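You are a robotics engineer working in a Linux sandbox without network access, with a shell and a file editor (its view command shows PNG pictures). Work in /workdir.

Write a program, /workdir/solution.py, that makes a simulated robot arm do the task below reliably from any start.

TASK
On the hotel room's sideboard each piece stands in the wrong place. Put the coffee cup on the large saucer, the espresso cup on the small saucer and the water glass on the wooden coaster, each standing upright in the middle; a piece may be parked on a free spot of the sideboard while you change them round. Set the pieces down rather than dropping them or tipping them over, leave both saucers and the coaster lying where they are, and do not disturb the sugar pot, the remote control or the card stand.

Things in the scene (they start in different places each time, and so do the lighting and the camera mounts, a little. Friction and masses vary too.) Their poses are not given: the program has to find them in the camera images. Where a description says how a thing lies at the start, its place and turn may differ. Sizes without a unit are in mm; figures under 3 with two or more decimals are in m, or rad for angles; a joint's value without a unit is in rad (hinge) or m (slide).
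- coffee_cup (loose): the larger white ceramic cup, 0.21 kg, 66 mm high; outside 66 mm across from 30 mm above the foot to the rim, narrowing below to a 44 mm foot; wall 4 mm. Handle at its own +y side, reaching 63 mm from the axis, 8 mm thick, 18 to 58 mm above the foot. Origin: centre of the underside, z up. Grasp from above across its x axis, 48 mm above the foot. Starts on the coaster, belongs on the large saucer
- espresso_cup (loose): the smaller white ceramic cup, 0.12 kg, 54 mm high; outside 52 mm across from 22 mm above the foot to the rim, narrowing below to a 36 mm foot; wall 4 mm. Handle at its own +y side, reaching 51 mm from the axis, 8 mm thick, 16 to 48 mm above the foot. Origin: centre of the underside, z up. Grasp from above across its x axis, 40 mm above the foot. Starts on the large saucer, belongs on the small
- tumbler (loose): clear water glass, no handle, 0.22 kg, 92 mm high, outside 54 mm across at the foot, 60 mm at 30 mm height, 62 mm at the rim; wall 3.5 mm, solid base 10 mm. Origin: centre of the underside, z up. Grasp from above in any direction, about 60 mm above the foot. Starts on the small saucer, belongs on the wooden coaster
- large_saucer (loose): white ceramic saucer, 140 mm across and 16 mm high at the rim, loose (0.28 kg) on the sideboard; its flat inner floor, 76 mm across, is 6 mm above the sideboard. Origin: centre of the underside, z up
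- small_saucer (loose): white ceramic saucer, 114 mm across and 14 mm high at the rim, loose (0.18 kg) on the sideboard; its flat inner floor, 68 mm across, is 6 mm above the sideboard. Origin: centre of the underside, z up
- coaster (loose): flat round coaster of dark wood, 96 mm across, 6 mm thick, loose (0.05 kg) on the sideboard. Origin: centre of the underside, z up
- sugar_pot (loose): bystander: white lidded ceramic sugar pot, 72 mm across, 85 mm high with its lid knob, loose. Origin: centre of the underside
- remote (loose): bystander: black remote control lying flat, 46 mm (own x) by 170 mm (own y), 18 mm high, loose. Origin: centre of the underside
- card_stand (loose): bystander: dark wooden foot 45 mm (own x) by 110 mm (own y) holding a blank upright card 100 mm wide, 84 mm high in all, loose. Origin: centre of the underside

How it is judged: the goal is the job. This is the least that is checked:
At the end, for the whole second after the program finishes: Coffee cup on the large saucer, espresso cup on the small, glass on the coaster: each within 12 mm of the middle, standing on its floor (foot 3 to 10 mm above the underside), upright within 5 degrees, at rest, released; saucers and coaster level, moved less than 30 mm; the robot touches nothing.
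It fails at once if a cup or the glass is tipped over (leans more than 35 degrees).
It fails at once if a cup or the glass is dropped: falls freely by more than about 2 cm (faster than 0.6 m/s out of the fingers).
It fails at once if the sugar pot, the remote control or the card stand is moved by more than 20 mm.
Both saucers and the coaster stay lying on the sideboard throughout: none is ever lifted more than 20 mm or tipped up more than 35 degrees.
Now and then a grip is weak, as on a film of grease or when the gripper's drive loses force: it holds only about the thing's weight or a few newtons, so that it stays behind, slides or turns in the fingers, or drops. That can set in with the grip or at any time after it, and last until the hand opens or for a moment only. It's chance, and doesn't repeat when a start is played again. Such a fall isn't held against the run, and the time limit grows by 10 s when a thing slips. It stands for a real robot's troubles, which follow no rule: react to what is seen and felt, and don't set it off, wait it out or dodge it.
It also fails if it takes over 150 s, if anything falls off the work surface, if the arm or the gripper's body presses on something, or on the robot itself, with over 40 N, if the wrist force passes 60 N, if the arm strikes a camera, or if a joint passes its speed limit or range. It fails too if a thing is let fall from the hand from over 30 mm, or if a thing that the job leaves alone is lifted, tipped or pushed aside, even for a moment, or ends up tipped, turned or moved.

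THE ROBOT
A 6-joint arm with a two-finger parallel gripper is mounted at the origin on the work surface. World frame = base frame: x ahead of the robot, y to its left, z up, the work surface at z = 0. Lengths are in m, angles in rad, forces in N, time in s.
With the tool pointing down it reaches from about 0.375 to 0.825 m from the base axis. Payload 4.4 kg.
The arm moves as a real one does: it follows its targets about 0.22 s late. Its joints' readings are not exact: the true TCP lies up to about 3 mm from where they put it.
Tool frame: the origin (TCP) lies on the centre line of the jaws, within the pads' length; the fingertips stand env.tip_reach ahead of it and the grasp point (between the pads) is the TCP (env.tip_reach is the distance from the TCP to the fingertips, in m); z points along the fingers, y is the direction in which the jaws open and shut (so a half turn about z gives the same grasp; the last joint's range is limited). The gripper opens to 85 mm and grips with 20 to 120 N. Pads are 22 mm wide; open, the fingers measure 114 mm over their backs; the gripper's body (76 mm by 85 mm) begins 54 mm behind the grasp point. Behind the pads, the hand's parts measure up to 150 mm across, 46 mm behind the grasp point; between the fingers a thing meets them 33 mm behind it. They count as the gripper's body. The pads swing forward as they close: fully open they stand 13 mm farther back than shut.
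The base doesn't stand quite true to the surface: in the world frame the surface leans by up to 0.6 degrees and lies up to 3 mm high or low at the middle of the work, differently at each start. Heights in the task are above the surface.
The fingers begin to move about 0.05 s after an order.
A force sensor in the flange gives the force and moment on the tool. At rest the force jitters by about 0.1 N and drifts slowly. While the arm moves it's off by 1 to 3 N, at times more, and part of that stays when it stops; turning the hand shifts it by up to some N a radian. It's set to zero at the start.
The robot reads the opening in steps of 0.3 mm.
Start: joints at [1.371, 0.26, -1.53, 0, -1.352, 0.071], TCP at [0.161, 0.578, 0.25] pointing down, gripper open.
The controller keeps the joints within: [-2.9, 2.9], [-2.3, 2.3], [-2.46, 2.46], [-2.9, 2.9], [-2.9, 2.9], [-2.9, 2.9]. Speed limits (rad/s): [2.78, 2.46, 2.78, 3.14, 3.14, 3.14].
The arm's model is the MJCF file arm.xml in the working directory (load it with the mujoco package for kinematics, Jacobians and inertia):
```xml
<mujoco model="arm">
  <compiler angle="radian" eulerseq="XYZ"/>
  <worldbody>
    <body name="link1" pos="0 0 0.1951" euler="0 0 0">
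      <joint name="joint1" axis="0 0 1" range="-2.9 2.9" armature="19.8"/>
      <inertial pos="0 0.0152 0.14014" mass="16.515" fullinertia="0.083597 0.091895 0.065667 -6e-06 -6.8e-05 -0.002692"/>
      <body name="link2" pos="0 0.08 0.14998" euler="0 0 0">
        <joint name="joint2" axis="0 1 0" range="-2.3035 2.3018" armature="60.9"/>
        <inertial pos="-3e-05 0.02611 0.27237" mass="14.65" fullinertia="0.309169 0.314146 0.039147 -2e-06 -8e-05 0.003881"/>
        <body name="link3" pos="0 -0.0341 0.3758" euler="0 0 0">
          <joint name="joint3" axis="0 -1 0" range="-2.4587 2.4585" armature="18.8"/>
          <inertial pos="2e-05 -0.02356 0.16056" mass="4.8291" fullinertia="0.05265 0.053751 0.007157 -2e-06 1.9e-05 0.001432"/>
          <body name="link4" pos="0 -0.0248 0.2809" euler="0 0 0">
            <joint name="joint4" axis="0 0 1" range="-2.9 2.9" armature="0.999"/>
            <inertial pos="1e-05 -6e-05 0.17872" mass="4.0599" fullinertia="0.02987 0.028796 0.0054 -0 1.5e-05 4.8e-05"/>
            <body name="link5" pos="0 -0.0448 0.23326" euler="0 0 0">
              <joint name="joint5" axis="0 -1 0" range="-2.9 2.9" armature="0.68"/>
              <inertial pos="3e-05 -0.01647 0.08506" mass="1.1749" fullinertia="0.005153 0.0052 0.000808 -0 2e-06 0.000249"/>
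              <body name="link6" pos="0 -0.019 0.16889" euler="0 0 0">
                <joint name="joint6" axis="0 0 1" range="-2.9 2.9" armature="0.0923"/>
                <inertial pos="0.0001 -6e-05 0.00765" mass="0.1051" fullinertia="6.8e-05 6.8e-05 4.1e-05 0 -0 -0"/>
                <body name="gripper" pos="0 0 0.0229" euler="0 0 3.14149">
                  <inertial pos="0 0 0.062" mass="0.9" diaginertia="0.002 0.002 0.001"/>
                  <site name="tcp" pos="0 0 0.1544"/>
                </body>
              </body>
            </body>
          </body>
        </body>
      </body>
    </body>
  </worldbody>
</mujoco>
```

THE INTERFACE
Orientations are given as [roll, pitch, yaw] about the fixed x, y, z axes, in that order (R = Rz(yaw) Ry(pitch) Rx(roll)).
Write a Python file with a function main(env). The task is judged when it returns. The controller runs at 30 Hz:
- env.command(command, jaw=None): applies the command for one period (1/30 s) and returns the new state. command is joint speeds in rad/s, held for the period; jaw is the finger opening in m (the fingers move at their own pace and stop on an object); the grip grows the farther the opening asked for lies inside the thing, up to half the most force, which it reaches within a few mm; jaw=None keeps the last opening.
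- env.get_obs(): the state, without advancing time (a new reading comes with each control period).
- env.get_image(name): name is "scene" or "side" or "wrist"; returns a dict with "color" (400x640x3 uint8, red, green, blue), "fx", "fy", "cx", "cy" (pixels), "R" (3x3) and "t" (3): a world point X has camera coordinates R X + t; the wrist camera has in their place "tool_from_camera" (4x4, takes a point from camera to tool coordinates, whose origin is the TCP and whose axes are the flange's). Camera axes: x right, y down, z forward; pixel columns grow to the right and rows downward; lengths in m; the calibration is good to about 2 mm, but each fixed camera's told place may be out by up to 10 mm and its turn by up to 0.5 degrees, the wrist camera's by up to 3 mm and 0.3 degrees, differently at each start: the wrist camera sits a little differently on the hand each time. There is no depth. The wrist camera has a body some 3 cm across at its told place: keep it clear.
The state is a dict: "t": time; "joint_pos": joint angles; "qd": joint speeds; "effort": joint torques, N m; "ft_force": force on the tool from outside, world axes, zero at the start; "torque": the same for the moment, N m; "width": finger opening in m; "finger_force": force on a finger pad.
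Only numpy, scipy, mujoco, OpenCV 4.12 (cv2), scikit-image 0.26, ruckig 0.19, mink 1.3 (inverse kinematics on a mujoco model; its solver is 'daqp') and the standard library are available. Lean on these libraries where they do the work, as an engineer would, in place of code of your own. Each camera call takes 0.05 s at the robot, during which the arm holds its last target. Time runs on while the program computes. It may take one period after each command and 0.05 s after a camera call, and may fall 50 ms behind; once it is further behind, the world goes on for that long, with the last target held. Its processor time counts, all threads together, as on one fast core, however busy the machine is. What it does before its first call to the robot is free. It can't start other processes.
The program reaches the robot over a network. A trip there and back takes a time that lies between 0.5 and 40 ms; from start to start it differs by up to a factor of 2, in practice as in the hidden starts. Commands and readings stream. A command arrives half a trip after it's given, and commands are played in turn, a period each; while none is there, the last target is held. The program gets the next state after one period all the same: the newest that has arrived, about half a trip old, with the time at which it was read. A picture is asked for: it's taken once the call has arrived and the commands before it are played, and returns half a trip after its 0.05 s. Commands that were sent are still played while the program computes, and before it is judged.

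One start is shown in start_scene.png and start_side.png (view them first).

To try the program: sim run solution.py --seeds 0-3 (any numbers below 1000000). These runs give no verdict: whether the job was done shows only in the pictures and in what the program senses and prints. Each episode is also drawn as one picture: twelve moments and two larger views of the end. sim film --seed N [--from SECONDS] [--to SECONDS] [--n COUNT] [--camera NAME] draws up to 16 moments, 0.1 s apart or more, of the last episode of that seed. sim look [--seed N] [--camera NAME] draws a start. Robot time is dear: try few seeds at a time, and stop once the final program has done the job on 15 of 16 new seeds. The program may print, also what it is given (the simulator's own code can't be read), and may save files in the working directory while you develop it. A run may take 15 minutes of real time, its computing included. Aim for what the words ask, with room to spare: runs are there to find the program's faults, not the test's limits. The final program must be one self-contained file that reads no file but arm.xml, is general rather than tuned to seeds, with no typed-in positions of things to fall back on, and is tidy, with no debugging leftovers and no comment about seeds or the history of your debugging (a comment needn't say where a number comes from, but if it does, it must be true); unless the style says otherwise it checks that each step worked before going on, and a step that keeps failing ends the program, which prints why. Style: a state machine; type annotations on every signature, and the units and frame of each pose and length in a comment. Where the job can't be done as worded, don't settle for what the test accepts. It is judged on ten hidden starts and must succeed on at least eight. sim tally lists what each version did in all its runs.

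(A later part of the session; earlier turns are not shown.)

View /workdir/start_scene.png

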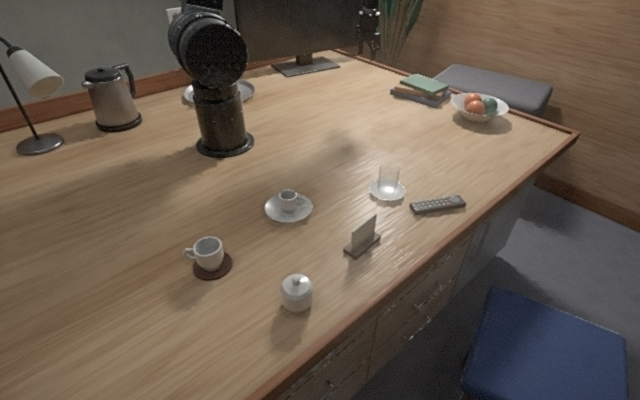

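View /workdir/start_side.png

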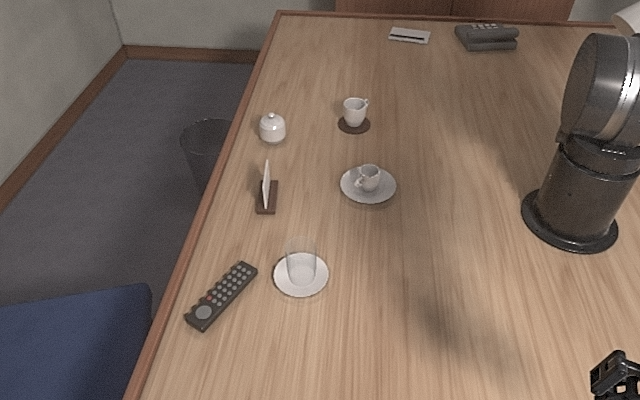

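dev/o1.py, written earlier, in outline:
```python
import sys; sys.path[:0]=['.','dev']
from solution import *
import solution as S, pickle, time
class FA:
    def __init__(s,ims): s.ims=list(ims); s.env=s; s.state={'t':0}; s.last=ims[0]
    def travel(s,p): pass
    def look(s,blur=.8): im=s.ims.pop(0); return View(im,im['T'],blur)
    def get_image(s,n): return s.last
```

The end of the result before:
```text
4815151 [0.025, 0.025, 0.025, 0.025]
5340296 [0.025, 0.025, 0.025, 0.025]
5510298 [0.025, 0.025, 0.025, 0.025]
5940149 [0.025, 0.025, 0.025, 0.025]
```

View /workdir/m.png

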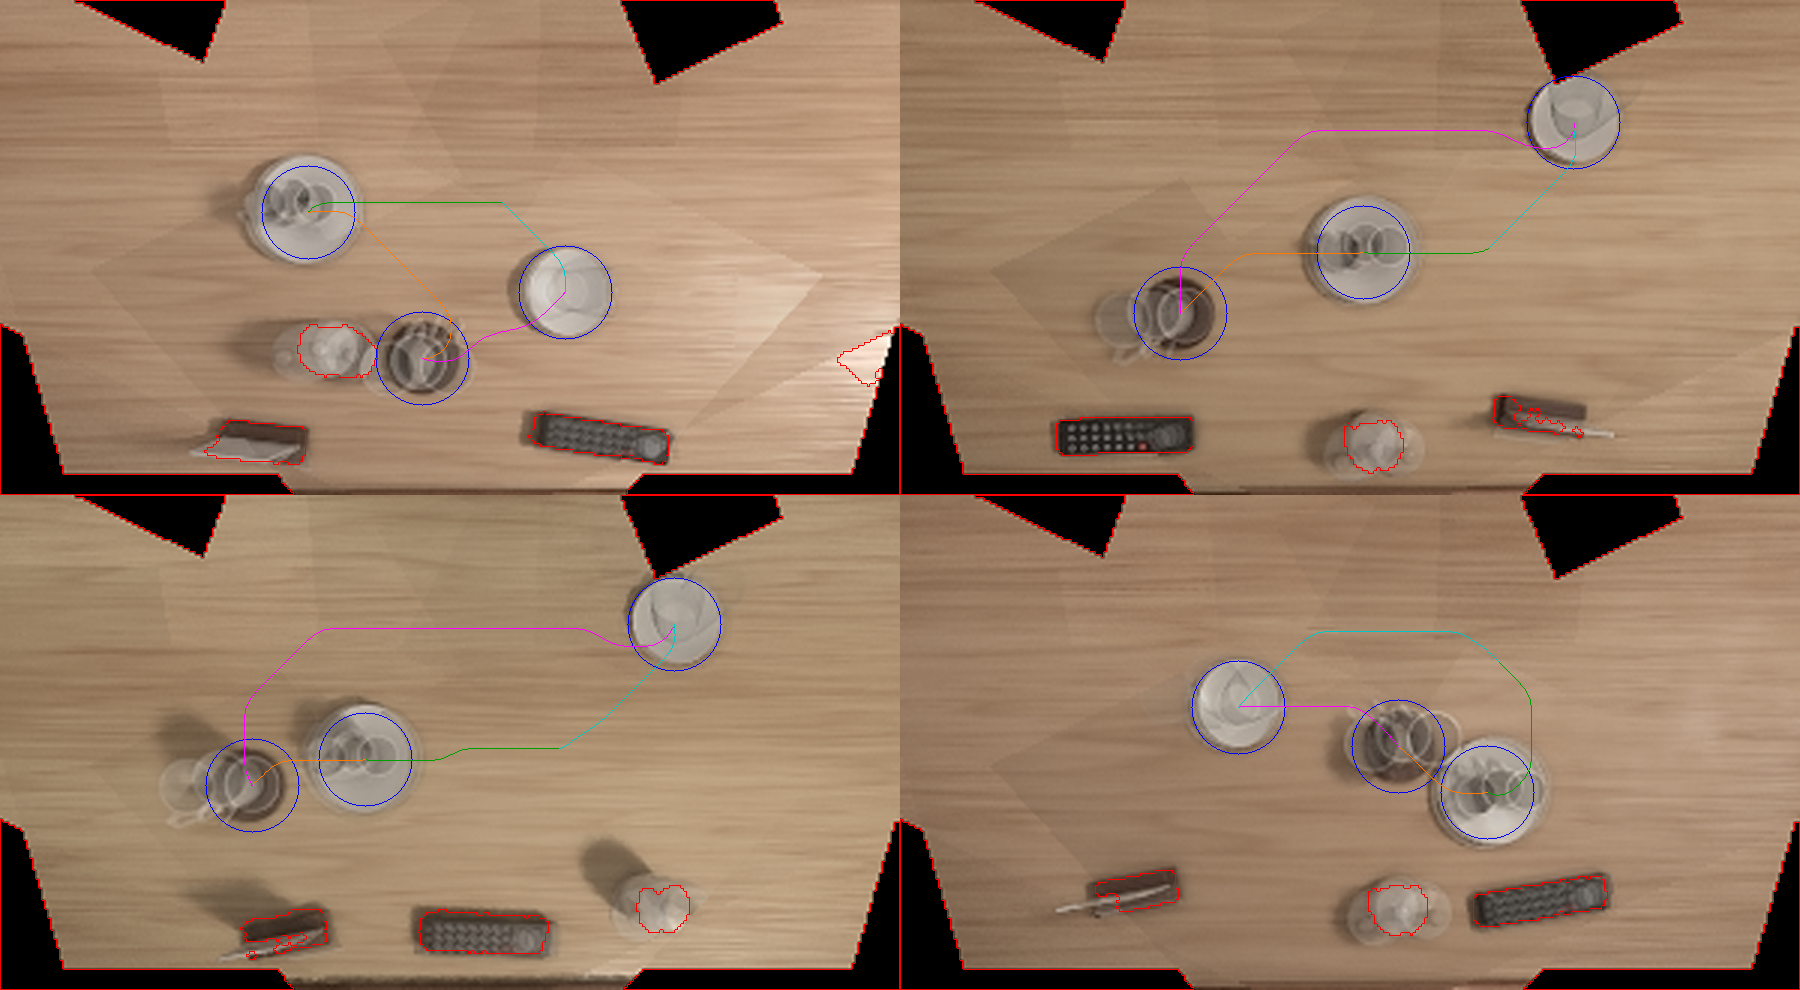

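```bash
cd /workdir; cat > dev/o12.py <<'E'
import sys,glob; sys.path[:0]=['.','dev']
from o1 import *
out=[]
for f in sorted(glob.glob('data/v*.pkl')):
    D=pickle.load(open(f,'rb')); im=np.zeros((*MAP_SHAPE,3),np.float32); n=0; a=0;b=0
    for w in D['w']:
        v=View(w,w['T'],1.2); m=v.top_down(v.usable)>.99; im+=m[...,None]*np.dstack([v.top_down(w['color'][...,c]) for c in (2,1,0)]); n=n+m
        W,B=v.top_down(v.warmth),v.top_down(v.brightness); W0,B0=np.median(W[m]),np.median(B[m])
        a=a+m*((W<.55*W0)|(B<B0+np.log(.55)))
        b=b+m*((W<.55*W0)|((B<B0+np.log(.72))&((W-W0)+.35*(B-B0)<-.12)))
    im=cv2.resize((im/np.maximum(n,1)[...,None]).astype(np.uint8),None,fx=2,fy=2,interpolation=cv2.INTER_CUBIC)
    for c,col in ((a,(0,0,255)),(b,(0,255,0))):
        o=ndimage.binary_opening(ndimage.binary_closing((c>.6*n)&(n>0)))
        cv2.drawContours(im,cv2.findContours(cv2.resize(o.astype(np.uint8),None,fx=2,fy=2,interpolation=0),1,1)[0],-1,col,1)
    out.append(im[70:])
cv2.imwrite('m.png',np.vstack([np.hstack(out[i:i+3]) for i in range(0,15,3)]))
E
python dev/o12.py
```

View /workdir/m.png

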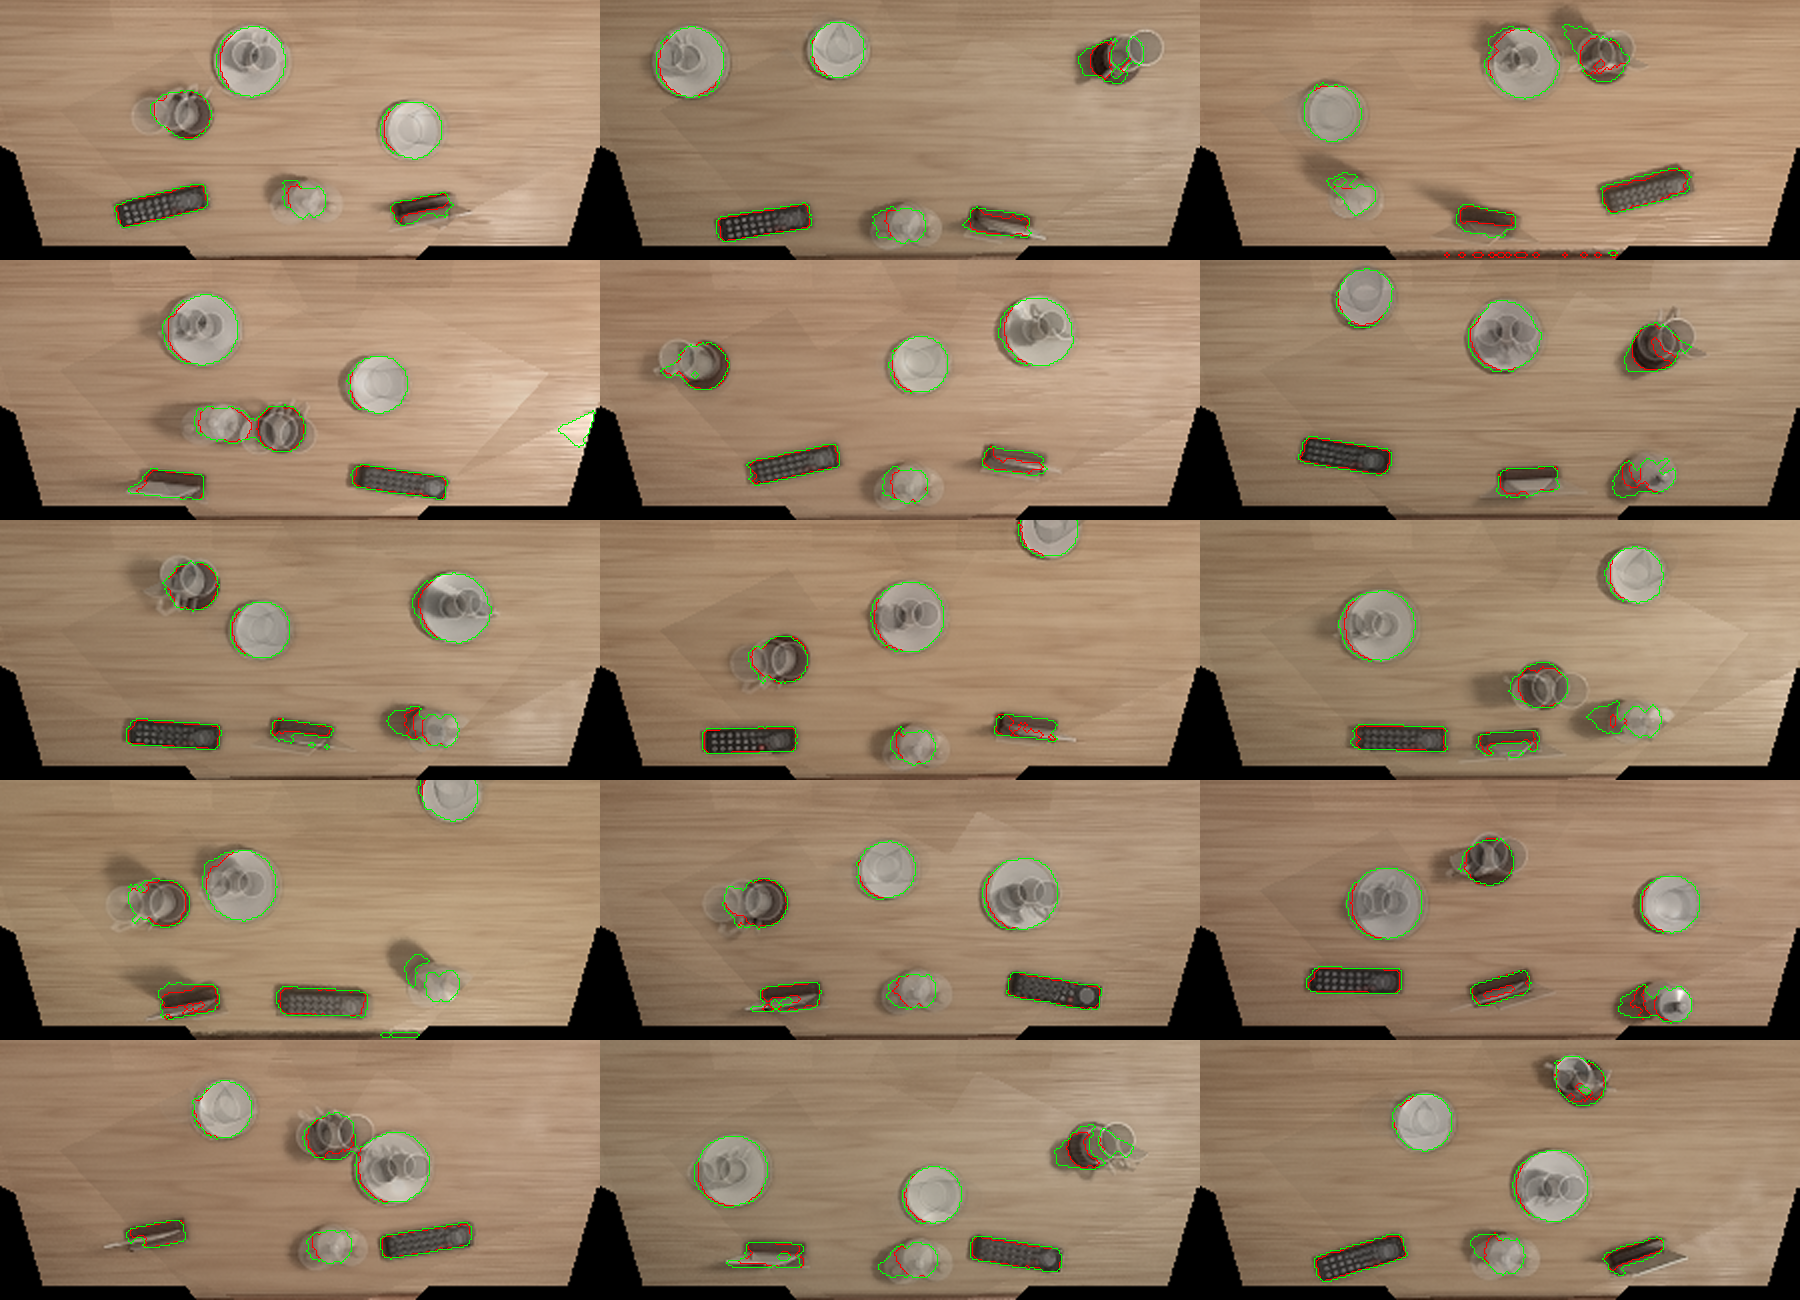

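```bash
cd /workdir && md5sum solution.py && sim tally && cat solution.py | sed -n 1,480p
```

```bash
cd /workdir && sed -n 481,960p solution.py
```

```text
b4e3cc260af7e52f7c57665b3fcd6861  solution.py
versions 1-6: 13 runs
version 7, dev/run.py: 1 runs, on seeds 5; peak wrist force 32 N, highest fall 0 mm, largest shift of a thing to be left alone 0 mm
version 8, dev/run.py: 2 runs, on seeds 6-7; peak wrist force 28 N, highest fall 0 mm, largest shift of a thing to be left alone 0 mm
version 9, dev/run.py: 1 runs, on seeds 8; peak wrist force 26 N, highest fall 55 mm, largest shift of a thing to be left alone 7 mm
version 10, dev/run.py: 1 runs, on seeds 8; peak wrist force 30 N, highest fall 4 mm, largest shift of a thing to be left alone 1 mm
version 11, solution.py: 4 runs, on seeds 100-103; peak wrist force 26 N, highest fall 0 mm, largest shift of a thing to be left alone 0 mm
version 12, dev/run.py: 1 runs, on seeds 9; peak wrist force 8 N, highest fall 2 mm, largest shift of a thing to be left alone 0 mm
version 13, dev/run.py: 1 runs, on seeds 9; peak wrist force 9 N, highest fall 1 mm, largest shift of a thing to be left alone 2 mm
version 14, dev/run.py: 1 runs, on seeds 9; peak wrist force 16 N, highest fall 1 mm, largest shift of a thing to be left alone 1 mm
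version 15, solution.py: 10 runs, on seeds 200-209; peak wrist force 27 N, highest fall 0 mm, largest shift of a thing to be left alone 0 mm
version 16, dev/run.py: 2 runs, on seeds 206,208; peak wrist force 21 N, highest fall 0 mm, largest shift of a thing to be left alone 0 mm
version 17, solution.py as it stands: 6 runs, on seeds 300-305; peak wrist force 24 N, highest fall 0 mm, largest shift of a thing to be left alone 0 mm
version 18, dev/run.py: 15 runs, on seeds 203,206,304,400-411; peak wrist force 2 N, highest fall 0 mm, largest shift of a thing to be left alone 0 mm
"""Change round two cups and a glass on a sideboard.

The wrist camera finds each thing by matching its circular edges. One piece is parked, then every
piece is carried low, round whatever stands in the way, and lowered until the wrist feels the
surface. The piece is watched in the fingers all the way; if it slips it is set down and taken anew.

Lengths are in m, angles in rad, forces in N and times in s. Positions are in the world frame (the
robot's base frame) unless a comment says otherwise. A hand pose is [x, y, z, yaw] of the TCP with
the tool pointing down, yaw being the heading of the tool's x axis.
"""
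from __future__ import annotations

from collections import Counter
from collections.abc import Callable, Iterator, Sequence
from dataclasses import dataclass, field, replace
from enum import Enum, auto
from typing import Any

import cv2
import mink
import mujoco
import numpy as np
import ruckig
from scipy import ndimage
from skimage.graph import MCP_Geometric, route_through_array

Array = np.ndarray

PERIOD = 1 / 30  # s, of the controller
MAX_JOINT_SPEED = 2.0  # rad/s
OPEN = 0.085  # m, widest finger opening
GRIP = 12.0  # N on a pad: light, so that a piece slides rather than take a hard landing
CREEP = 0.00012  # m a period, closing speed while the grip builds up
SQUEEZE = 0.0008  # m, the most that the fingers are ordered inside a piece
REACH = (0.37, 0.78)  # m from the base axis, range used by the TCP
PARKING_REACH = (0.45, 0.70)  # m from the base axis, range of parking spots
SURVEY_RADIUS = 0.57  # m from the base axis, TCP
SURVEY_HEIGHT = 0.45  # m, world z of the TCP
SURVEY_AZIMUTHS = (0.45, 0.0, -0.45)  # rad about the base axis
HOVER = 0.15  # m, world z of the TCP at which the fingers clear everything
LOW_CARRY = 0.025  # m, foot above the sideboard: clears the saucers' rims
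HIGH_CARRY = 0.120  # m, foot above the sideboard: clears everything
HAND_RADIUS = 0.075  # m about the TCP, taken up by the open hand
RIM_ZONE = 0.095  # m from a saucer's middle, within which a foot can be over its rim
ROOM = 0.010  # m, least gap left when passing things
FLOOR = 0.006  # m, floor of the saucers and the coaster above their underside
HANDLE_THICKNESS = 0.008  # m
CENTRED = 0.007  # m, horizontal offset from a support's middle that is accepted
TOUCH = 6.0  # N, rise of the upward force that means the foot has landed
BUMP = 12.0  # N, change of force that means the hand has run into something
MIN_MATCH = 0.3  # least edge match (-1 to 1) that counts as seeing a thing
FAIR_MATCH = 0.45  # least edge match in a wide search, where chance matches are likelier
GOOD_MATCH = 0.5  # edge match above which there is no need to search farther
NEAR = 0.015  # m, how far across a thing is first looked for
FAR = 0.080  # m, how far across a piece is looked for after that
HEIGHT_DOUBT = 0.006  # m, how far up or down a surface may be from where it is thought to be
MAX_FAILURES = 5  # of one step on one piece
UNSEEN = "not clearly seen standing upright"

CELL = 0.004  # m, cell size of the top-down map, whose rows run along x and columns along y
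MAP_ORIGIN = np.array([0.20, -0.60])  # m, world xy of cell (0, 0)
MAP_SHAPE = (165, 300)
MAP_XY = MAP_ORIGIN + CELL * np.moveaxis(np.indices(MAP_SHAPE), 0, -1)  # m, world xy of each cell
MAP_RADIUS = np.linalg.norm(MAP_XY, axis=-1)  # m from the base axis


# ---------------------------------------------------------------- things

def unknown() -> Array:
    """A position that has not been seen yet."""
    return np.full(3, np.nan)


class Edge(Enum):
    """What changes across an edge, going outward from the thing."""
    PALE = auto()  # from white to the warmer colour of wood
    DARK = auto()  # from dark to light
    ANY = auto()  # colour or brightness, either way
    GLASS = auto()  # the tint that glass gives to what lies behind it, either way


@dataclass(frozen=True)
class Ring:
    """A level circular edge about a thing's axis."""
    radius: float  # m
    height: float  # m above the thing's underside
    edge: Edge


@dataclass(eq=False)
class Support:
    """A saucer or the coaster."""
    name: str
    rim: Ring
    floor_radius: float  # m
    position: Array = field(default_factory=unknown)  # m, world xyz of the centre of the underside


@dataclass(eq=False)
class Piece:
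    """A cup or the glass."""
    name: str
    rings: tuple[Ring, ...]  # the outside of the rim comes first
    foot_radius: float  # m
    grasp_height: float  # m, TCP above the foot
    sweep: float  # m, radius that it and the fingers take up at the height of the other things
    handle_reach: float  # m from the axis, 0 without a handle
    handle_top: float  # m above the foot
    start: Support
    goal: Support
    position: Array = field(default_factory=unknown)  # m, world xyz of the centre of the foot
    handle_yaw: float | None = None  # rad, world heading of the handle, once it has been seen

    @property
    def rim(self) -> Ring:
        return self.rings[0]

    def stands_on(self, support: Support) -> bool:
        """Whether any of the foot is over the support."""
        return distance(self.position, support.position) < support.rim.radius + self.foot_radius

    def gap(self, points: Array) -> Array:
        """Horizontal distance (m) from world xy points to the piece, handle included."""
        if self.handle_yaw is None:
            return distance(points, self.position) - max(self.rim.radius, self.handle_reach)
        tip = self.position + self.handle_reach * heading(self.handle_yaw)
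        return np.minimum(distance(points, self.position) - self.rim.radius,
                          distance_to_segment(points, self.position, tip) - HANDLE_THICKNESS / 2)


def make_things() -> tuple[list[Support], list[Piece]]:
    """The things' shapes. The grasps are deep, yet keep each rim 11 mm or more from the hand."""
    large = Support("large saucer", Ring(0.070, 0.016, Edge.PALE), floor_radius=0.038)
    small = Support("small saucer", Ring(0.057, 0.014, Edge.PALE), floor_radius=0.034)
    coaster = Support("coaster", Ring(0.048, 0.006, Edge.DARK), floor_radius=0.048)
    espresso = Piece("espresso cup", (Ring(0.026, 0.054, Edge.ANY), Ring(0.022, 0.054, Edge.DARK)),
                     foot_radius=0.018, grasp_height=0.034, sweep=0.065, handle_reach=0.051,
                     handle_top=0.048, start=large, goal=small)
    coffee = Piece("coffee cup", (Ring(0.033, 0.066, Edge.ANY), Ring(0.029, 0.066, Edge.DARK)),
                   foot_radius=0.022, grasp_height=0.045, sweep=0.065, handle_reach=0.063,
                   handle_top=0.058, start=coaster, goal=large)
    glass = Piece("glass", (Ring(0.031, 0.092, Edge.GLASS), Ring(0.027, 0.0, Edge.GLASS)),
                  foot_radius=0.027, grasp_height=0.070, sweep=0.050, handle_reach=0.0,
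                  handle_top=0.0, start=small, goal=coaster)
    return [large, small, coaster], [espresso, coffee, glass]


# ---------------------------------------------------------------- geometry

def distance(a: Array, b: Array) -> Array:
    """Horizontal distance (m) between world points or arrays of them."""
    return np.linalg.norm(a[..., :2] - b[..., :2], axis=-1)


def distance_to_segment(points: Array, a: Array, b: Array) -> Array:
    """Horizontal distance (m) from world xy points to the line segment between a and b."""
    span = b[:2] - a[:2]
    share = np.clip((points - a[:2]) @ span / max(span @ span, 1e-12), 0.0, 1.0)
    return distance(points, a[:2] + share[..., None] * span)


def azimuth(point: Array) -> float:
    """Heading (rad) of a world point from the base axis."""
    return float(np.arctan2(point[1], point[0]))


def heading(yaw: Array | float) -> Array:
    """Level unit vectors (world xyz) with the given headings (rad)."""
    return np.stack([np.cos(yaw), np.sin(yaw), np.zeros_like(yaw)], axis=-1)


def lattice(centre: Array, extent: Sequence[float], step: Sequence[float]) -> Array:
    """N x 3 points filling centre +- extent at the given spacing (all xyz, m)."""
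    axes = [c + s * np.arange(-round(e / s), round(e / s) + 1)
            for c, e, s in zip(centre, extent, step)]
    return np.stack(np.meshgrid(*axes, indexing="ij"), axis=-1).reshape(-1, 3)


# ---------------------------------------------------------------- vision

def complex_gradient(image: Array) -> Array:
    """Change per pixel as d/dcolumn + i d/drow."""
    return (cv2.Sobel(image, cv2.CV_32F, 1, 0) + 1j * cv2.Sobel(image, cv2.CV_32F, 0, 1)) / 8


class View:
    """A wrist picture, with its edges and its projection from the world."""

    def __init__(self, picture: dict[str, Any], world_from_tool: Array, blur: float) -> None:
        """world_from_tool is 4 x 4 (m); blur is in pixels."""
        intrinsics = np.array([[picture["fx"], 0, picture["cx"]],
                               [0, picture["fy"], picture["cy"]], [0, 0, 1]])
        world_from_camera = world_from_tool @ picture["tool_from_camera"]
        self.projection = intrinsics @ np.linalg.inv(world_from_camera)[:3]
        colour = cv2.GaussianBlur(picture["color"].astype(np.float32), (0, 0), blur) + 4
        self.warmth = np.log(colour[..., 0] / colour[..., 2])  # high on wood, lit or shaded
        self.brightness = np.log(cv2.cvtColor(colour, cv2.COLOR_RGB2GRAY))
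        self.warmth_slope = complex_gradient(self.warmth)
        self.brightness_slope = complex_gradient(self.brightness)
        self.usable = np.zeros(self.warmth.shape, bool)  # pixels not covered by the open hand
        self.usable[2:290, 2:-2] = True
        self.usable[245:, 180:505] = False
        self.usable[245:335, 270:410] = True

    def pixels(self, points: Array) -> Array:
        """column + i row of world points (m)."""
        projected = points @ self.projection[:, :3].T + self.projection[:, 3]
        return (projected[..., 0] + 1j * projected[..., 1]) / projected[..., 2]

    def edges(self, points: Array, tangents: Array, edge: Edge) -> tuple[Array, Array]:
        """Match (-1 to 1) of the picture to edges at world points (m), and which were in sight.

        The tangents (world unit vectors) run anticlockwise round the thing, seen from above.
        """
        pixels = self.pixels(points)
        outward = 1j * (self.pixels(points + 0.001 * tangents) - pixels)
        outward /= np.abs(outward)
        rows = np.clip(np.rint(pixels.imag).astype(int), 0, self.usable.shape[0] - 1)
        columns = np.clip(np.rint(pixels.real).astype(int), 0, self.usable.shape[1] - 1)
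        # Slopes across the edge are real, slopes along it imaginary; 1 is a faint edge.
        warm = self.warmth_slope[rows, columns] * np.conj(outward)
        bright = self.brightness_slope[rows, columns] * np.conj(outward)
        if edge in (Edge.PALE, Edge.DARK):
            slope = warm / 0.015 if edge is Edge.PALE else bright / 0.04
            match = slope.real / (np.abs(slope) + 1)
        else:
            # In this mix of warmth and brightness the wood's grain cancels and glass shows.
            tint = (warm + 0.35 * bright) / 0.008
            slopes = [tint] if edge is Edge.GLASS else [warm / 0.015, bright / 0.04]
            size = np.linalg.norm(slopes, axis=0) + 1e-6
            match = np.square(slopes).sum(axis=0).real / (size * (size + 1))
        seen = self.usable[rows, columns]
        return match * seen, seen

    def top_down(self, image: Array) -> Array:
        """A picture-sized image resampled onto the map's cells, on the plane z = 0."""
        world_from_cell = np.array([[0, CELL, MAP_ORIGIN[0]], [CELL, 0, MAP_ORIGIN[1]],
                                    [0, 0, 0], [0, 0, 1]])
        return cv2.warpPerspective(image.astype(np.float32), self.projection @ world_from_cell,
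                                   MAP_SHAPE[::-1], flags=cv2.WARP_INVERSE_MAP | cv2.INTER_LINEAR)


def circle(samples: int) -> Array:
    """Headings (rad) evenly spread all round."""
    return np.linspace(0, 2 * np.pi, samples, endpoint=False)


def best_match(views: Sequence[View], rings: Sequence[Ring], candidates: Array,
               angles: Array) -> tuple[Array, float]:
    """Of the candidate undersides (N x 3, world, m), the one that fits best, and its edge match.

    The rings are compared with the pictures at the given headings (rad).
    """
    scores = np.zeros(len(candidates))
    for ring in rings:
        points = candidates[:, None] + ring.radius * heading(angles) + [0, 0, ring.height]
        match, seen = np.sum([view.edges(points, heading(angles + np.pi / 2), ring.edge)
                              for view in views], axis=(0, 3))
        scores += match / np.maximum(seen, len(angles) / 2) / len(rings)
    return candidates[scores.argmax()], float(scores.max())


def locate(views: Sequence[View], rings: Sequence[Ring], guess: Array, spread: float,
           rise: float = HEIGHT_DOUBT, least_match: float = MIN_MATCH) -> Array | None:
    """A thing's underside (world, m), within spread across and rise up or down of the guess (m)."""
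    step = max(0.001, spread / 50)  # m
    coarse = lattice(guess, (spread, spread, rise), (step, step, 0.003))
    rough, _ = best_match(views, rings, coarse, circle(30))
    fine = lattice(rough, (0.0015, 0.0015, min(rise, 0.003)), (0.0005, 0.0005, 0.001))
    position, match = best_match(views, rings, fine, circle(96))
    return position if match >= least_match else None


def find_handle(view: View, cup: Piece) -> float | None:
    """World heading (rad) of the handle, from its two sides in a view from straight above."""
    yaws = np.radians(np.arange(0.0, 360.0, 2.0))
    along, across = heading(yaws)[:, None], heading(yaws + np.pi / 2)[:, None]
    radii = np.linspace(cup.rim.radius + 0.006, cup.handle_reach - 0.004, 12)[:, None]
    shifts = np.array([-0.001, 0.0, 0.001])[:, None, None, None]  # m sideways, for the axis' error
    spine = cup.position + [0, 0, cup.handle_top] + radii * along + shifts * across
    sides = []
    for side in (-1, 1):
        points = spine + side * HANDLE_THICKNESS / 2 * across
        outline, against_wood = (view.edges(points, -side * along, edge)[0].mean(axis=-1)
                                 for edge in (Edge.ANY, Edge.PALE))
        sides.append(outline + np.maximum(against_wood, 0.0))
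    scores = ((np.min(sides, axis=0) + np.mean(sides, axis=0)) / 2).max(axis=0)
    return float(yaws[scores.argmax()]) if scores.max() >= MIN_MATCH else None


def map_bystanders(views: Sequence[View], supports: Sequence[Support]) -> Array:
    """For each map cell, the distance (m) to the nearest bystander or unseen place."""
    sightings, covered = np.zeros(MAP_SHAPE), np.zeros(MAP_SHAPE)
    for view in views:
        seen = view.top_down(view.usable) > 0.99
        warmth, brightness = view.top_down(view.warmth), view.top_down(view.brightness)
        pale = warmth < 0.55 * np.median(warmth[seen])
        dark = brightness < np.median(brightness[seen]) + np.log(0.55)
        sightings += seen
        covered += seen & (pale | dark)
    occupied = (covered > 0.6 * sightings) & (sightings > 0)
    near_support = np.zeros(MAP_SHAPE, bool)
    for support in supports:
        gap = distance(MAP_XY, support.position) - support.rim.radius
        occupied &= gap > 0.01
        near_support |= gap < 0.04
    # What lies mostly beside a support is the outline or shadow of the piece standing on it.
    labels, count = ndimage.label(ndimage.binary_opening(ndimage.binary_closing(occupied)))
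    blobs = np.arange(1, count + 1)
    bystanders = np.isin(labels, blobs[ndimage.mean(near_support, labels, blobs) < 0.6])
    return CELL * ndimage.distance_transform_edt(~bystanders & (sightings > 0))


# ---------------------------------------------------------------- routes

def at_points(grid: Array, points: Array) -> Array:
    """A map's values at world xy points (N x 2, m)."""
    return ndimage.map_coordinates(grid, ((points - MAP_ORIGIN) / CELL).T, order=1, mode="nearest")


def cell(point: Array) -> tuple[int, ...]:
    """Row and column of the map cell under a world point (m)."""
    return tuple(np.rint((point[:2] - MAP_ORIGIN) / CELL).astype(int))


def carrying_cost(room: Array) -> Array:
    """Cost of passing each map cell, from the gap (m) left round a piece that is carried there."""
    cost = 1 + 10 * np.exp(-np.maximum(room, -0.03) / 0.012) + 100 * (room < ROOM + CELL)
    return cost + 1e4 * ((MAP_RADIUS < REACH[0]) | (MAP_RADIUS > REACH[1]))


def find_route(start: Array, end: Array, room: Array, supports: Sequence[Support]) -> Array:
    """A smooth way (N x 2, world xy, m) between two world points that keeps clear where it can."""
    ends = np.array([start[:2], end[:2]])
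    cost = carrying_cost(room)
    for support in supports:
        if distance(ends, support.position).min() > support.rim.radius:
            cost += 10 * (distance(MAP_XY, support.position) < support.rim.radius + 0.04)
    cells, _ = route_through_array(cost, cell(start), cell(end))
    route = np.vstack([ends[0], MAP_ORIGIN + CELL * np.array(cells), ends[1]])
    route = np.pad(route, ((12, 12), (0, 0)), mode="edge")
    return ndimage.gaussian_filter1d(route, 3, axis=0, mode="nearest")


def reachable_yaw(yaw: float, preferred: float, point: Array) -> float:
    """yaw or a half turn from it, near the preferred one, for a hand at a world point (rad, m)."""
    preferred = np.clip(preferred, azimuth(point) - 0.8, azimuth(point) + 0.8)  # last joint's range
    return float(preferred + (yaw - preferred + np.pi / 2) % np.pi - np.pi / 2)


def hand_yaws(route: Array) -> Array:
    """The hand's yaw (rad, world) at each point of a route (N x 2, world xy, m).

    The jaws' axis points along the way when leaving and arriving. A piece that slips there, onto a
    saucer's rim, is then kept upright between the pads and can be pushed to level ground.
    """
    along = np.append(0.0, np.cumsum(distance(route[1:], route[:-1])))  # m
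    zone = min(RIM_ZONE, 0.45 * along[-1])  # m
    leaving = route[np.searchsorted(along, 0.7 * zone)] - route[0]
    arriving = route[-1] - route[np.searchsorted(along, along[-1] - 0.7 * zone)]
    first = reachable_yaw(azimuth(leaving) + np.pi / 2, azimuth(route[0]), route[0])
    last = reachable_yaw(azimuth(arriving) + np.pi / 2, first, route[-1])
    return np.interp(along, [zone, along[-1] - zone], [first, last])


# ---------------------------------------------------------------- arm

def profile(start: Sequence[float], goal: Sequence[float], speed: Sequence[float],
            ramp: float) -> Iterator[Array]:
    """A smooth move from rest to rest, one sample a period; ramp (s) is the time to full speed."""
    generator = ruckig.Ruckig(len(start), PERIOD)
    request, output = ruckig.InputParameter(len(start)), ruckig.OutputParameter(len(start))
    request.current_position, request.target_position = list(start), list(goal)
    request.max_velocity = list(speed)
    request.max_acceleration = [limit / ramp for limit in speed]
    request.max_jerk = [3 * limit / ramp ** 2 for limit in speed]
    request.synchronization = ruckig.Synchronization.Phase
    result = ruckig.Result.Working
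    while result == ruckig.Result.Working:
        result = generator.update(request, output)
        output.pass_to_input(request)
        yield np.array(output.new_position)


class Arm:
    """Moves the hand, always pointing down, and reads its sensors."""

    def __init__(self, env: Any) -> None:
        model = mujoco.MjModel.from_xml_path("arm.xml")
        self.env = env
        self.reading = mink.Configuration(model)
        self.solver = mink.Configuration(model)
        self.task = mink.FrameTask("tcp", "site", position_cost=1.0, orientation_cost=1.0)
        self.state: dict[str, Any] = env.get_obs()
        self.joint_target = np.array(self.state["joint_pos"])  # rad
        self.solver.update(self.joint_target)
        self.target = self.pose()  # hand pose last ordered
        self.jaw = OPEN  # m, opening last ordered
        self.gripping = False  # whether the fingers tighten until they press with GRIP

    def world_from_tool(self) -> Array:
        """The measured tool frame, 4 x 4 (m)."""
        self.reading.update(np.array(self.state["joint_pos"]))
        return self.reading.get_transform_frame_to_world("tcp", "site").as_matrix()

    def pose(self) -> Array:
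        """The measured hand pose."""
        frame = self.world_from_tool()
        return np.append(frame[:3, 3], azimuth(frame[:3, 0]))

    def force(self) -> Array:
        """Force on the tool (N, world axes)."""
        return np.array(self.state["ft_force"])

    def step(self, pose: Array) -> None:
        """Order a hand pose for one period."""
        rotation = mink.SO3.from_rpy_radians(np.pi, 0.0, pose[3])
        self.task.set_target(mink.SE3.from_rotation_and_translation(rotation, pose[:3]))
        for _ in range(2):
            change = mink.solve_ik(self.solver, [self.task], 1.0, "daqp", damping=1e-6)
            self.solver.integrate_inplace(change, 1.0)
        speeds = (self.solver.q - self.joint_target) / PERIOD
        speeds /= max(1.0, np.abs(speeds).max() / MAX_JOINT_SPEED)
        if self.gripping and self.jaw > self.state["width"] - SQUEEZE:
            self.jaw = max(self.jaw - CREEP * max(1 - self.state["finger_force"] / GRIP, 0.0), 0.0)
        self.state = self.env.command(speeds, self.jaw)
        self.joint_target += speeds * PERIOD
        self.target = pose

    def hold(self, duration: float) -> Array:
        """Keep the target for a time (s); returns the mean force meanwhile (N, world axes)."""
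        forces = []
        for _ in range(round(duration / PERIOD)):
            self.step(self.target)
            forces.append(self.force())
        return np.mean(forces, axis=0)

    def settle(self) -> None:
        """Wait, a second at most, until the arm has caught up with its target."""
        self.wait_for(lambda: np.linalg.norm(self.pose()[:3] - self.target[:3]) < 0.0015
                      and np.abs(self.state["qd"]).max() < 0.015, 1.0)

    def halt(self) -> None:
        """Take the target back to where the lagging arm is now."""
        self.step(np.append(self.pose()[:3], self.target[3]))

    def travel(self, pose: Array) -> None:
        """Swing about the base axis to a hand pose and come to rest."""
        start, goal = ([azimuth(p), np.hypot(p[0], p[1]), p[2], p[3]] for p in (self.target, pose))
        for angle, radius, z, yaw in profile(start, goal, (1.0, 0.45, 0.45, 1.8), 0.35):
            self.step(np.array([radius * np.cos(angle), radius * np.sin(angle), z, yaw]))
        self.settle()

    def line(self, point: Array, speed: float) -> Iterator[Array]:
        """Hand poses along a straight line to a TCP position (world, m) at a speed (m/s)."""
        yaw = self.target[3]
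        for position in profile(self.target[:3], point, [speed] * 3, 0.25):
            yield np.append(position, yaw)

    def vertical(self, z: float, speed: float) -> Iterator[Array]:
        """Hand poses straight up or down to a TCP height (world, m) at a speed (m/s)."""
        return self.line(np.append(self.target[:2], z), speed)

    def approach(self, z: float, slow_below: float, slowest: float) -> Iterator[Array]:
        """Hand poses down to z, at the slowest speed (m/s) below slow_below (world z of the TCP, m)."""
        pose, speed = self.target, 0.0
        while pose[2] > z:
            speed = min(speed + 0.2 * PERIOD, slowest + 2.0 * max(pose[2] - slow_below, 0.0))
            pose = pose - [0.0, 0.0, speed * PERIOD, 0.0]
            yield pose

    def along(self, route: Array, yaws: Array, speed: float) -> Iterator[Array]:
        """Hand poses at the present height along a route (N x 2, world, m) with its yaws (rad).

        The speed (m/s) is that of a point on the edge of the hand, so that turning is slow too.
        """
        poses = np.vstack([self.target, np.column_stack([route, np.full(len(route), self.target[2]), yaws])])
        strides = np.linalg.norm(np.diff(poses, axis=0) * [1, 1, 1, HAND_RADIUS], axis=1)  # m
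        lengths = np.append(0.0, np.cumsum(strides))
        for (length,) in profile([0.0], [lengths[-1]], [speed], 0.4):
```

```text
            yield np.array([np.interp(length, lengths, coordinate) for coordinate in poses.T])

    def follow(self, poses: Iterator[Array], stop: Callable[[], bool] = lambda: False) -> bool:
        """Go through the hand poses; breaks off and returns False as soon as stop() is true."""
        for pose in poses:
            self.step(pose)
            if stop():
                return False
        return True

    def wait_for(self, condition: Callable[[], bool], timeout: float) -> bool:
        """Keep the target until the condition holds or the time (s) is up; returns which."""
        for _ in range(round(timeout / PERIOD)):
            self.step(self.target)
            if condition():
                return True
        return False

    def set_jaw(self, opening: float) -> bool:
        """Move the fingers to an opening (m); returns whether they got there."""
        self.jaw, self.gripping = opening, False
        return self.wait_for(lambda: abs(self.state["width"] - opening) < 0.001, 1.0)

    def close_on(self, diameter: float) -> bool:
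        """Close gently; returns whether a thing of that diameter (m) is now held."""
        self.set_jaw(diameter + 0.001)
        self.gripping = True
        pressing = self.wait_for(lambda: self.state["finger_force"] > 0.7 * GRIP, 2.0)
        self.hold(0.1)
        return pressing and abs(self.state["width"] - diameter) < 0.004

    def look(self, blur: float = 0.8) -> View:
        """Take a wrist picture; blur is in pixels."""
        picture = self.env.get_image("wrist")
        self.state = self.env.get_obs()
        return View(picture, self.world_from_tool(), blur)


class Grip:
    """Watches a held piece through the fingers, the force sensor and the wrist camera."""

    PICTURE_INTERVAL = 3  # periods
    FLIP = np.array([1.0, -1.0, -1.0])  # turns the tool frame z up, as the rings are
    NEAR_SIDE = np.linspace(-1.1, 1.1, 24)  # rad about the tool's x axis: not hidden by the hand
    SLIP_MARGIN = 0.06  # by which another place must match better than the seat to mean a slip
    COLLAPSE = 0.4  # share of its recent match below which the seat counts as empty

    def __init__(self, arm: Arm, piece: Piece, rest_force: Array) -> None:
        """rest_force is the force on the open hand (N, world axes)."""
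        self.arm, self.rings, self.rest_force = arm, piece.rings, rest_force
        self.width = arm.state["width"]  # m, opening on closing
        self.yaw = arm.target[3]  # rad, world yaw of the hand on closing
        self.periods = 0
        expected = np.array([0.0, 0.0, piece.grasp_height])
        around = lattice(expected, (0.008, 0.004, 0.005), (0.0005, 0.0005, 0.001))
        # The seat is the centre of the foot on closing (m, tool frame).
        self.seat, self.seat_match = self.match(self.look(), around)
        self.last_held = arm.pose()[:3]  # m, world xyz of the TCP when the piece was last in its seat

    def look(self) -> View:
        """A wrist picture that is placed in the flipped tool frame rather than the world."""
        view = View(self.arm.env.get_image("wrist"), np.diag([*self.FLIP, 1.0]), 0.8)
        view.usable[:] = True
        return view

    def match(self, view: View, feet: Array) -> tuple[Array, float]:
        """The best of the candidate centres of the foot (N x 3, tool frame, m), and its edge match."""
        foot, match = best_match([view], self.rings, feet * self.FLIP, self.NEAR_SIDE)
        return foot * self.FLIP, match

    def slipped(self) -> bool:
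        """Whether a new picture shows the piece slid, turned or gone."""
        view, step = self.look(), (0.001, 0.001, 0.002)  # m along the tool's axes, as are the extents
        _, seated = self.match(view, lattice(self.seat, (0.002, 0.001, 0.004), step))
        slid = lattice(self.seat + [0, 0, 0.016], (0.002, 0.001, 0.014), step)
        turned = lattice(self.seat, (0.012, 0.001, 0.004), step)
        _, moved = self.match(view, np.vstack([slid, turned]))
        if seated < max(self.COLLAPSE * self.seat_match, moved - self.SLIP_MARGIN):
            return True
        self.seat_match = (self.seat_match + seated) / 2  # follows the changing light
        self.last_held = self.arm.pose()[:3]
        return False

    def lost(self) -> bool:
        """Whether the fingers have closed on nothing."""
        return self.arm.state["width"] < self.width - 0.003

    def in_trouble(self) -> bool:
        """Whether the grip fails or the piece meets something. To be called once a period."""
        self.periods += 1
        force = self.arm.force()
        self.rest_force += 0.03 * (force - self.rest_force)  # the zero drifts as the hand turns
        return (self.arm.state["finger_force"] < 0.25 * GRIP
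                or distance(force, self.rest_force) > BUMP
                or (self.periods % self.PICTURE_INTERVAL == 0 and self.slipped()))


# ---------------------------------------------------------------- job

class State(Enum):
    SURVEY = auto()
    CHOOSE = auto()
    INSPECT = auto()
    GRASP = auto()
    LIFT = auto()
    CARRY = auto()
    ALIGN = auto()
    RESCUE = auto()
    SET_DOWN = auto()
    RELEASE = auto()
    VERIFY = auto()
    DONE = auto()
    FAILED = auto()


class Job:
    """The state machine. Each state's method does one step, checks it and names the next state."""

    def __init__(self, env: Any) -> None:
        self.arm = Arm(env)
        self.supports, self.pieces = make_things()
        self.failures: Counter[tuple[str, str]] = Counter()
        self.piece = self.pieces[0]  # the one being moved
        self.support: Support | None = None  # where it is going; None is a parking spot
        self.destination = np.zeros(3)  # m, world xyz of its foot there
        self.drop_off = np.zeros(3)  # m, world xyz where the foot is in fact let go of
        self.route = np.zeros((0, 2))  # m, world xy of the way there
        self.carry_height = LOW_CARRY  # m, its foot above the sideboard on the way
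        self.bystander_gap = np.zeros(MAP_SHAPE)  # m, from each map cell
        self.camera_offset = np.zeros(3)  # m, the wrist camera in the tool frame
        self.grip: Grip
        self.interrupted = False  # whether the present move was cut short

    def run(self) -> None:
        steps = {State.SURVEY: self.survey, State.CHOOSE: self.choose, State.INSPECT: self.inspect,
                 State.GRASP: self.grasp, State.LIFT: self.lift, State.CARRY: self.carry,
                 State.ALIGN: self.align, State.RESCUE: self.rescue, State.SET_DOWN: self.set_down,
                 State.RELEASE: self.release, State.VERIFY: self.verify}
        state = State.SURVEY
        while state in steps:
            state = steps[state]()
        self.report("all three pieces are in place" if state is State.DONE else "job not done")

    def report(self, message: str) -> None:
        print(f"{self.arm.state['t']:5.1f} s  {message}")

    def retry(self, problem: str, state: State) -> State:
        """Go on to the given state, unless this problem keeps coming back."""
        self.failures[self.piece.name, problem] += 1
        count = self.failures[self.piece.name, problem]
        self.report(f"{self.piece.name}: {problem} ({count} of {MAX_FAILURES})")
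        return state if count < MAX_FAILURES else State.FAILED

    # ---- places, routes and looks

    def nearest_support(self, point: Array) -> Support:
        """The support whose rim is closest to a world point (m)."""
        return min(self.supports, key=lambda s: distance(s.position, point) - s.rim.radius)

    def on_surface(self, point: Array) -> Array:
        """Where a foot would stand (world xyz, m) at a world point's xy."""
        support = self.nearest_support(point)
        height = np.interp(distance(support.position, point), [support.floor_radius, support.rim.radius],
                           [FLOOR, support.rim.height], right=0.0)  # m above the sideboard
        return np.append(point[:2], support.position[2] + height)

    def gaps(self, standing: Sequence[Piece]) -> Array:
        """For each map cell, the distance (m) to the bystanders and the given pieces."""
        return np.min([self.bystander_gap] + [piece.gap(MAP_XY) for piece in standing], axis=0)

    def others(self, piece: Piece) -> list[Piece]:
        return [other for other in self.pieces if other is not piece]

    def parking_spot(self) -> Array | None:
        """A free spot (world xyz, m) near the piece's way home and out of the other pieces' way."""
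        piece, others = self.piece, self.others(self.piece)
        free = self.gaps(others) > HAND_RADIUS + 2 * ROOM
        free &= (MAP_RADIUS > PARKING_REACH[0]) & (MAP_RADIUS < PARKING_REACH[1])
        for support in self.supports:
            free &= distance(MAP_XY, support.position) > support.rim.radius + HAND_RADIUS + ROOM
        spots = MAP_XY[free]
        if not len(spots):
            return None
        at_home = {other: replace(other, position=other.goal.position, handle_yaw=None) for other in others}
        cost = np.zeros(len(spots))
        for end, standing in ((piece.position, others), (piece.goal.position, list(at_home.values()))):
            costs, _ = MCP_Geometric(carrying_cost(self.gaps(standing) - piece.sweep)).find_costs([cell(end)])
            cost += CELL * costs[free]
        for mover, third in (others, others[::-1]):
            room = self.gaps([at_home[third] if third.stands_on(mover.goal) else third]) - mover.sweep
            route = find_route(mover.position, mover.goal.position, room, self.supports)
            aside = distance(spots[:, None], route).min(axis=1) - piece.handle_reach - mover.sweep
            cost += 30 * np.maximum(2 * ROOM - aside, 0.0)
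        return self.on_surface(spots[cost.argmin()])

    def plan_route(self) -> None:
        """Find a low way round everything to the destination, or else go over the top."""
        room = self.gaps(self.others(self.piece)) - self.piece.sweep
        self.route = find_route(self.piece.position, self.destination, room, self.supports)
        passing = at_points(room, self.route)
        clear = passing.min() > min(ROOM, passing[0] - CELL, passing[-1] - CELL)
        self.carry_height = LOW_CARRY if clear else HIGH_CARRY

    def level_spot(self, point: Array) -> Array:
        """The handiest place (world xy, m) to stand the held piece down from a world point."""
        support = self.nearest_support(point)
        offset = distance(point, support.position)
        if offset < support.rim.radius and not any(p.stands_on(support) for p in self.others(self.piece)):
            return point[:2] if offset < CENTRED else support.position[:2]
        spots = np.vstack([point[:2], self.route])
        level = at_points(self.gaps(self.others(self.piece)), spots) > self.piece.sweep
        for support in self.supports:
            level &= distance(spots, support.position) > support.rim.radius + self.piece.foot_radius + 0.005
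        level[[1, -1]] = True  # the route's ends
        return spots[level][distance(spots[level], point).argmin()]

    def measure(self, view: View) -> bool:
        """Find the piece near where it should be, and the support that it stands on."""
        piece, support = self.piece, self.nearest_support(self.piece.position)
        if piece.stands_on(support):
            position = locate([view], [support.rim], support.position, NEAR)
            if position is not None:
                support.position = position
        rims = [ring for ring in piece.rings if ring.height == piece.rim.height]
        searches = [(piece.rings, NEAR, HEIGHT_DOUBT, GOOD_MATCH),  # where it should be
                    (piece.rings, FAR, 2 * HEIGHT_DOUBT, GOOD_MATCH),  # strayed
                    (rims, FAR, 2 * HEIGHT_DOUBT, FAIR_MATCH)]  # leaning on a saucer's slope
        for rings, spread, rise, least_match in searches:
            foot = locate([view], rings, self.on_surface(piece.position), spread, rise, least_match)
            if foot is not None:
                break
        else:
            return False
        if support.rim.edge is Edge.DARK and distance(foot, support.position) < CENTRED:
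            support.position[2] = foot[2] - FLOOR  # surer than the coaster's hidden edge
        piece.position = self.on_surface(foot)
        return True

    def arrived(self) -> bool:
        """Whether the piece stands in the middle of its support, or on its parking spot."""
        if self.support is None:
            return distance(self.piece.position, self.destination) < ROOM
        return distance(self.piece.position, self.support.position) <= CENTRED

    def withdraw(self) -> bool:
        """Open the fingers and, if they did open, rise clear; returns whether they did."""
        if not self.arm.set_jaw(OPEN):
            return False
        self.arm.follow(self.arm.vertical(HOVER, 0.2))
        self.arm.settle()
        return True

    # ---- states

    def survey(self) -> State:
        """Look over the sideboard from high up: find the supports and map the bystanders."""
        views = []
        for angle in SURVEY_AZIMUTHS:
            self.arm.travel(np.array([*SURVEY_RADIUS * heading(angle)[:2], SURVEY_HEIGHT, angle]))
            views.append(self.arm.look(blur=1.2))
        self.camera_offset = np.array(self.arm.env.get_image("wrist")["tool_from_camera"])[:3, 3]
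        cells = MAP_XY[(MAP_RADIUS > REACH[0]) & (MAP_RADIUS < REACH[1] + 0.04)]
        candidates = np.column_stack([cells, np.zeros(len(cells))])
        for piece in self.pieces:
            rings = [piece.start.rim]
            if piece.start.rim.edge is Edge.DARK:  # the coaster is mostly hidden by its cup
                rings.append(Ring(piece.rim.radius, FLOOR + piece.rim.height, Edge.PALE))
            rough, _ = best_match(views, rings, candidates, circle(24))
            position = locate(views, rings, rough, CELL)
            if position is None:
                self.piece = piece
                return self.retry(f"not found on the {piece.start.name}", State.SURVEY)
            piece.start.position = position
            piece.position = position + [0, 0, FLOOR]
        self.bystander_gap = map_bystanders(views, self.supports)
        return State.CHOOSE

    def choose(self) -> State:
        """Take a piece whose place is free; if there is none, park one."""
        waiting = [p for p in self.pieces if distance(p.position, p.goal.position) > CENTRED]
        if not waiting:
            return State.DONE
        for piece in waiting:
            if not any(other.stands_on(piece.goal) for other in self.others(piece)):
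                self.piece, self.support = piece, piece.goal
                self.destination = self.on_surface(piece.goal.position)
                return State.INSPECT
        self.piece, self.support = waiting[0], None
        spot = self.parking_spot()
        if spot is None:
            self.report(f"no free spot to park the {self.piece.name}")
            return State.FAILED
        self.destination = spot
        return State.INSPECT

    def inspect(self) -> State:
        """Look straight down on the piece for its exact place and its handle."""
        piece = self.piece
        yaw = azimuth(piece.position)
        radius = max(np.hypot(*piece.position[:2]) - self.camera_offset[0], REACH[0])  # m from the base axis
        height = HOVER + 0.025 * self.failures[piece.name, UNSEEN]  # m, world z: higher after each miss
        self.arm.travel(np.array([*radius * heading(yaw)[:2], height, yaw]))
        view = self.arm.look()
        if not self.measure(view):
            return self.retry(UNSEEN, State.INSPECT)
        if self.arrived():
            return State.CHOOSE
        if piece.handle_reach:
            piece.handle_yaw = find_handle(view, piece)
            if piece.handle_yaw is None:
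                return self.retry(UNSEEN, State.INSPECT)
        self.plan_route()
        return State.GRASP

    def grasp(self) -> State:
        """Come down over the piece, jaws square to its handle, and close."""
        arm, piece = self.arm, self.piece
        yaw = hand_yaws(self.route)[0]  # rad, world
        if piece.handle_yaw is not None:
            yaw = reachable_yaw(piece.handle_yaw, yaw, piece.position)
        arm.travel(np.array([*piece.position[:2], HOVER, yaw]))
        rest = arm.force()
        descent = arm.vertical(piece.position[2] + piece.grasp_height, 0.12)
        if not arm.follow(descent, lambda: np.linalg.norm(arm.force() - rest) > BUMP):
            arm.halt()
            self.withdraw()
            return self.retry("the hand met something", State.INSPECT)
        arm.settle()
        if not arm.close_on(2 * piece.rim.radius):
            self.withdraw()
            return self.retry("no firm grip", State.INSPECT)
        self.grip, self.interrupted = Grip(arm, piece, rest), False
        return State.LIFT

    def lift(self) -> State:
        """Raise the piece to carrying height and see that it came along."""
        sideboard = max(self.nearest_support(p).position[2] for p in (self.piece.position, self.destination))
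        height = sideboard + self.carry_height + self.piece.grasp_height  # m, world z of the TCP
        if not self.arm.follow(self.arm.vertical(height, 0.08), self.grip.in_trouble):
            return State.RESCUE
        self.arm.settle()
        return State.RESCUE if self.grip.slipped() else State.CARRY

    def carry(self) -> State:
        """Take the piece along its route."""
        if not self.arm.follow(self.arm.along(self.route, hand_yaws(self.route), 0.10), self.grip.in_trouble):
            self.arm.halt()
            return State.RESCUE
        self.arm.settle()
        return State.ALIGN

    def align(self) -> State:
        """Bring the foot over the middle of the support, whose rim is seen past the piece."""
        arm, support = self.arm, self.support
        if self.grip.slipped():
            return State.RESCUE
        if support is None:  # the sideboard's height is best known where the piece came from
            self.drop_off = np.append(self.destination[:2], self.piece.start.position[2])
            return State.SET_DOWN
        position = locate([arm.look()], [support.rim], support.position, NEAR, rise=0.0)
        if position is not None:
            support.position = position
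        self.drop_off = self.on_surface(support.position)
        foot = arm.world_from_tool()[:3] @ np.append(self.grip.seat, 1.0)  # m, world xyz
        shift = np.append((self.drop_off - foot)[:2], 0.0)  # m, world axes
        if not arm.follow(arm.line(arm.target[:3] + shift, 0.05), self.grip.in_trouble):
            return State.RESCUE
        return State.SET_DOWN

    def rescue(self) -> State:
        """After a slip or a bump, get the piece off any rim, so that it can be set down level."""
        arm, grip = self.arm, self.grip
        self.interrupted = True
        arm.settle()
        arm.wait_for(lambda: arm.state["finger_force"] > 0.5 * GRIP or grip.lost(), 1.2)
        if not grip.lost():
            arm.follow(arm.line(np.append(self.level_spot(arm.target), arm.target[2]), 0.04), grip.lost)
            arm.settle()
        if grip.lost():
            self.drop_off = self.on_surface(grip.last_held)
            return State.RELEASE
        self.drop_off = self.on_surface(arm.target)
        return State.SET_DOWN

    def set_down(self) -> State:
        """Lower the piece, the last of the way slowly, until the wrist feels it land."""
        arm = self.arm
        landing = self.drop_off[2] + self.piece.grasp_height  # m, world z of the TCP
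        rest = arm.hold(0.15)[2]

        def landed() -> bool:
            return arm.force()[2] - rest > TOUCH

        if self.interrupted:  # it may hang lower than it did, and land at any moment
            descent = arm.approach(landing - 0.004, landing + 0.035, 0.008)
        else:
            descent = arm.approach(landing - HEIGHT_DOUBT, landing + HEIGHT_DOUBT, 0.005)
        if not arm.follow(descent, landed) or arm.wait_for(landed, 0.8):
            arm.halt()
        else:  # a weak grip passes on no force; going lower would bring the hand onto the rim
            self.report(f"{self.piece.name}: lowered to the surface, but no landing was felt")
        return State.RELEASE

    def release(self) -> State:
        """Let go of the piece and rise clear of it."""
        if not self.withdraw():
            return self.retry("the fingers do not open", State.RELEASE)
        self.piece.position = self.drop_off
        if self.piece.handle_yaw is not None:
            self.piece.handle_yaw += self.arm.target[3] - self.grip.yaw
        return State.VERIFY

    def verify(self) -> State:
        """See where the piece has ended up."""
        piece = self.piece
        if not self.measure(self.arm.look()):
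            return self.retry(UNSEEN, State.INSPECT)
        if not self.arrived():
            problem = "slipped or met something on the way" if self.interrupted else "set down off the mark"
            return self.retry(problem, State.INSPECT)
        if self.support is None:
            self.report(f"{piece.name} is parked")
        else:
            offset = 1000 * distance(piece.position, self.support.position)
            self.report(f"{piece.name} stands on the {self.support.name}, {offset:.1f} mm from its middle")
        return State.CHOOSE


def main(env: Any) -> None:
    Job(env).run()
```

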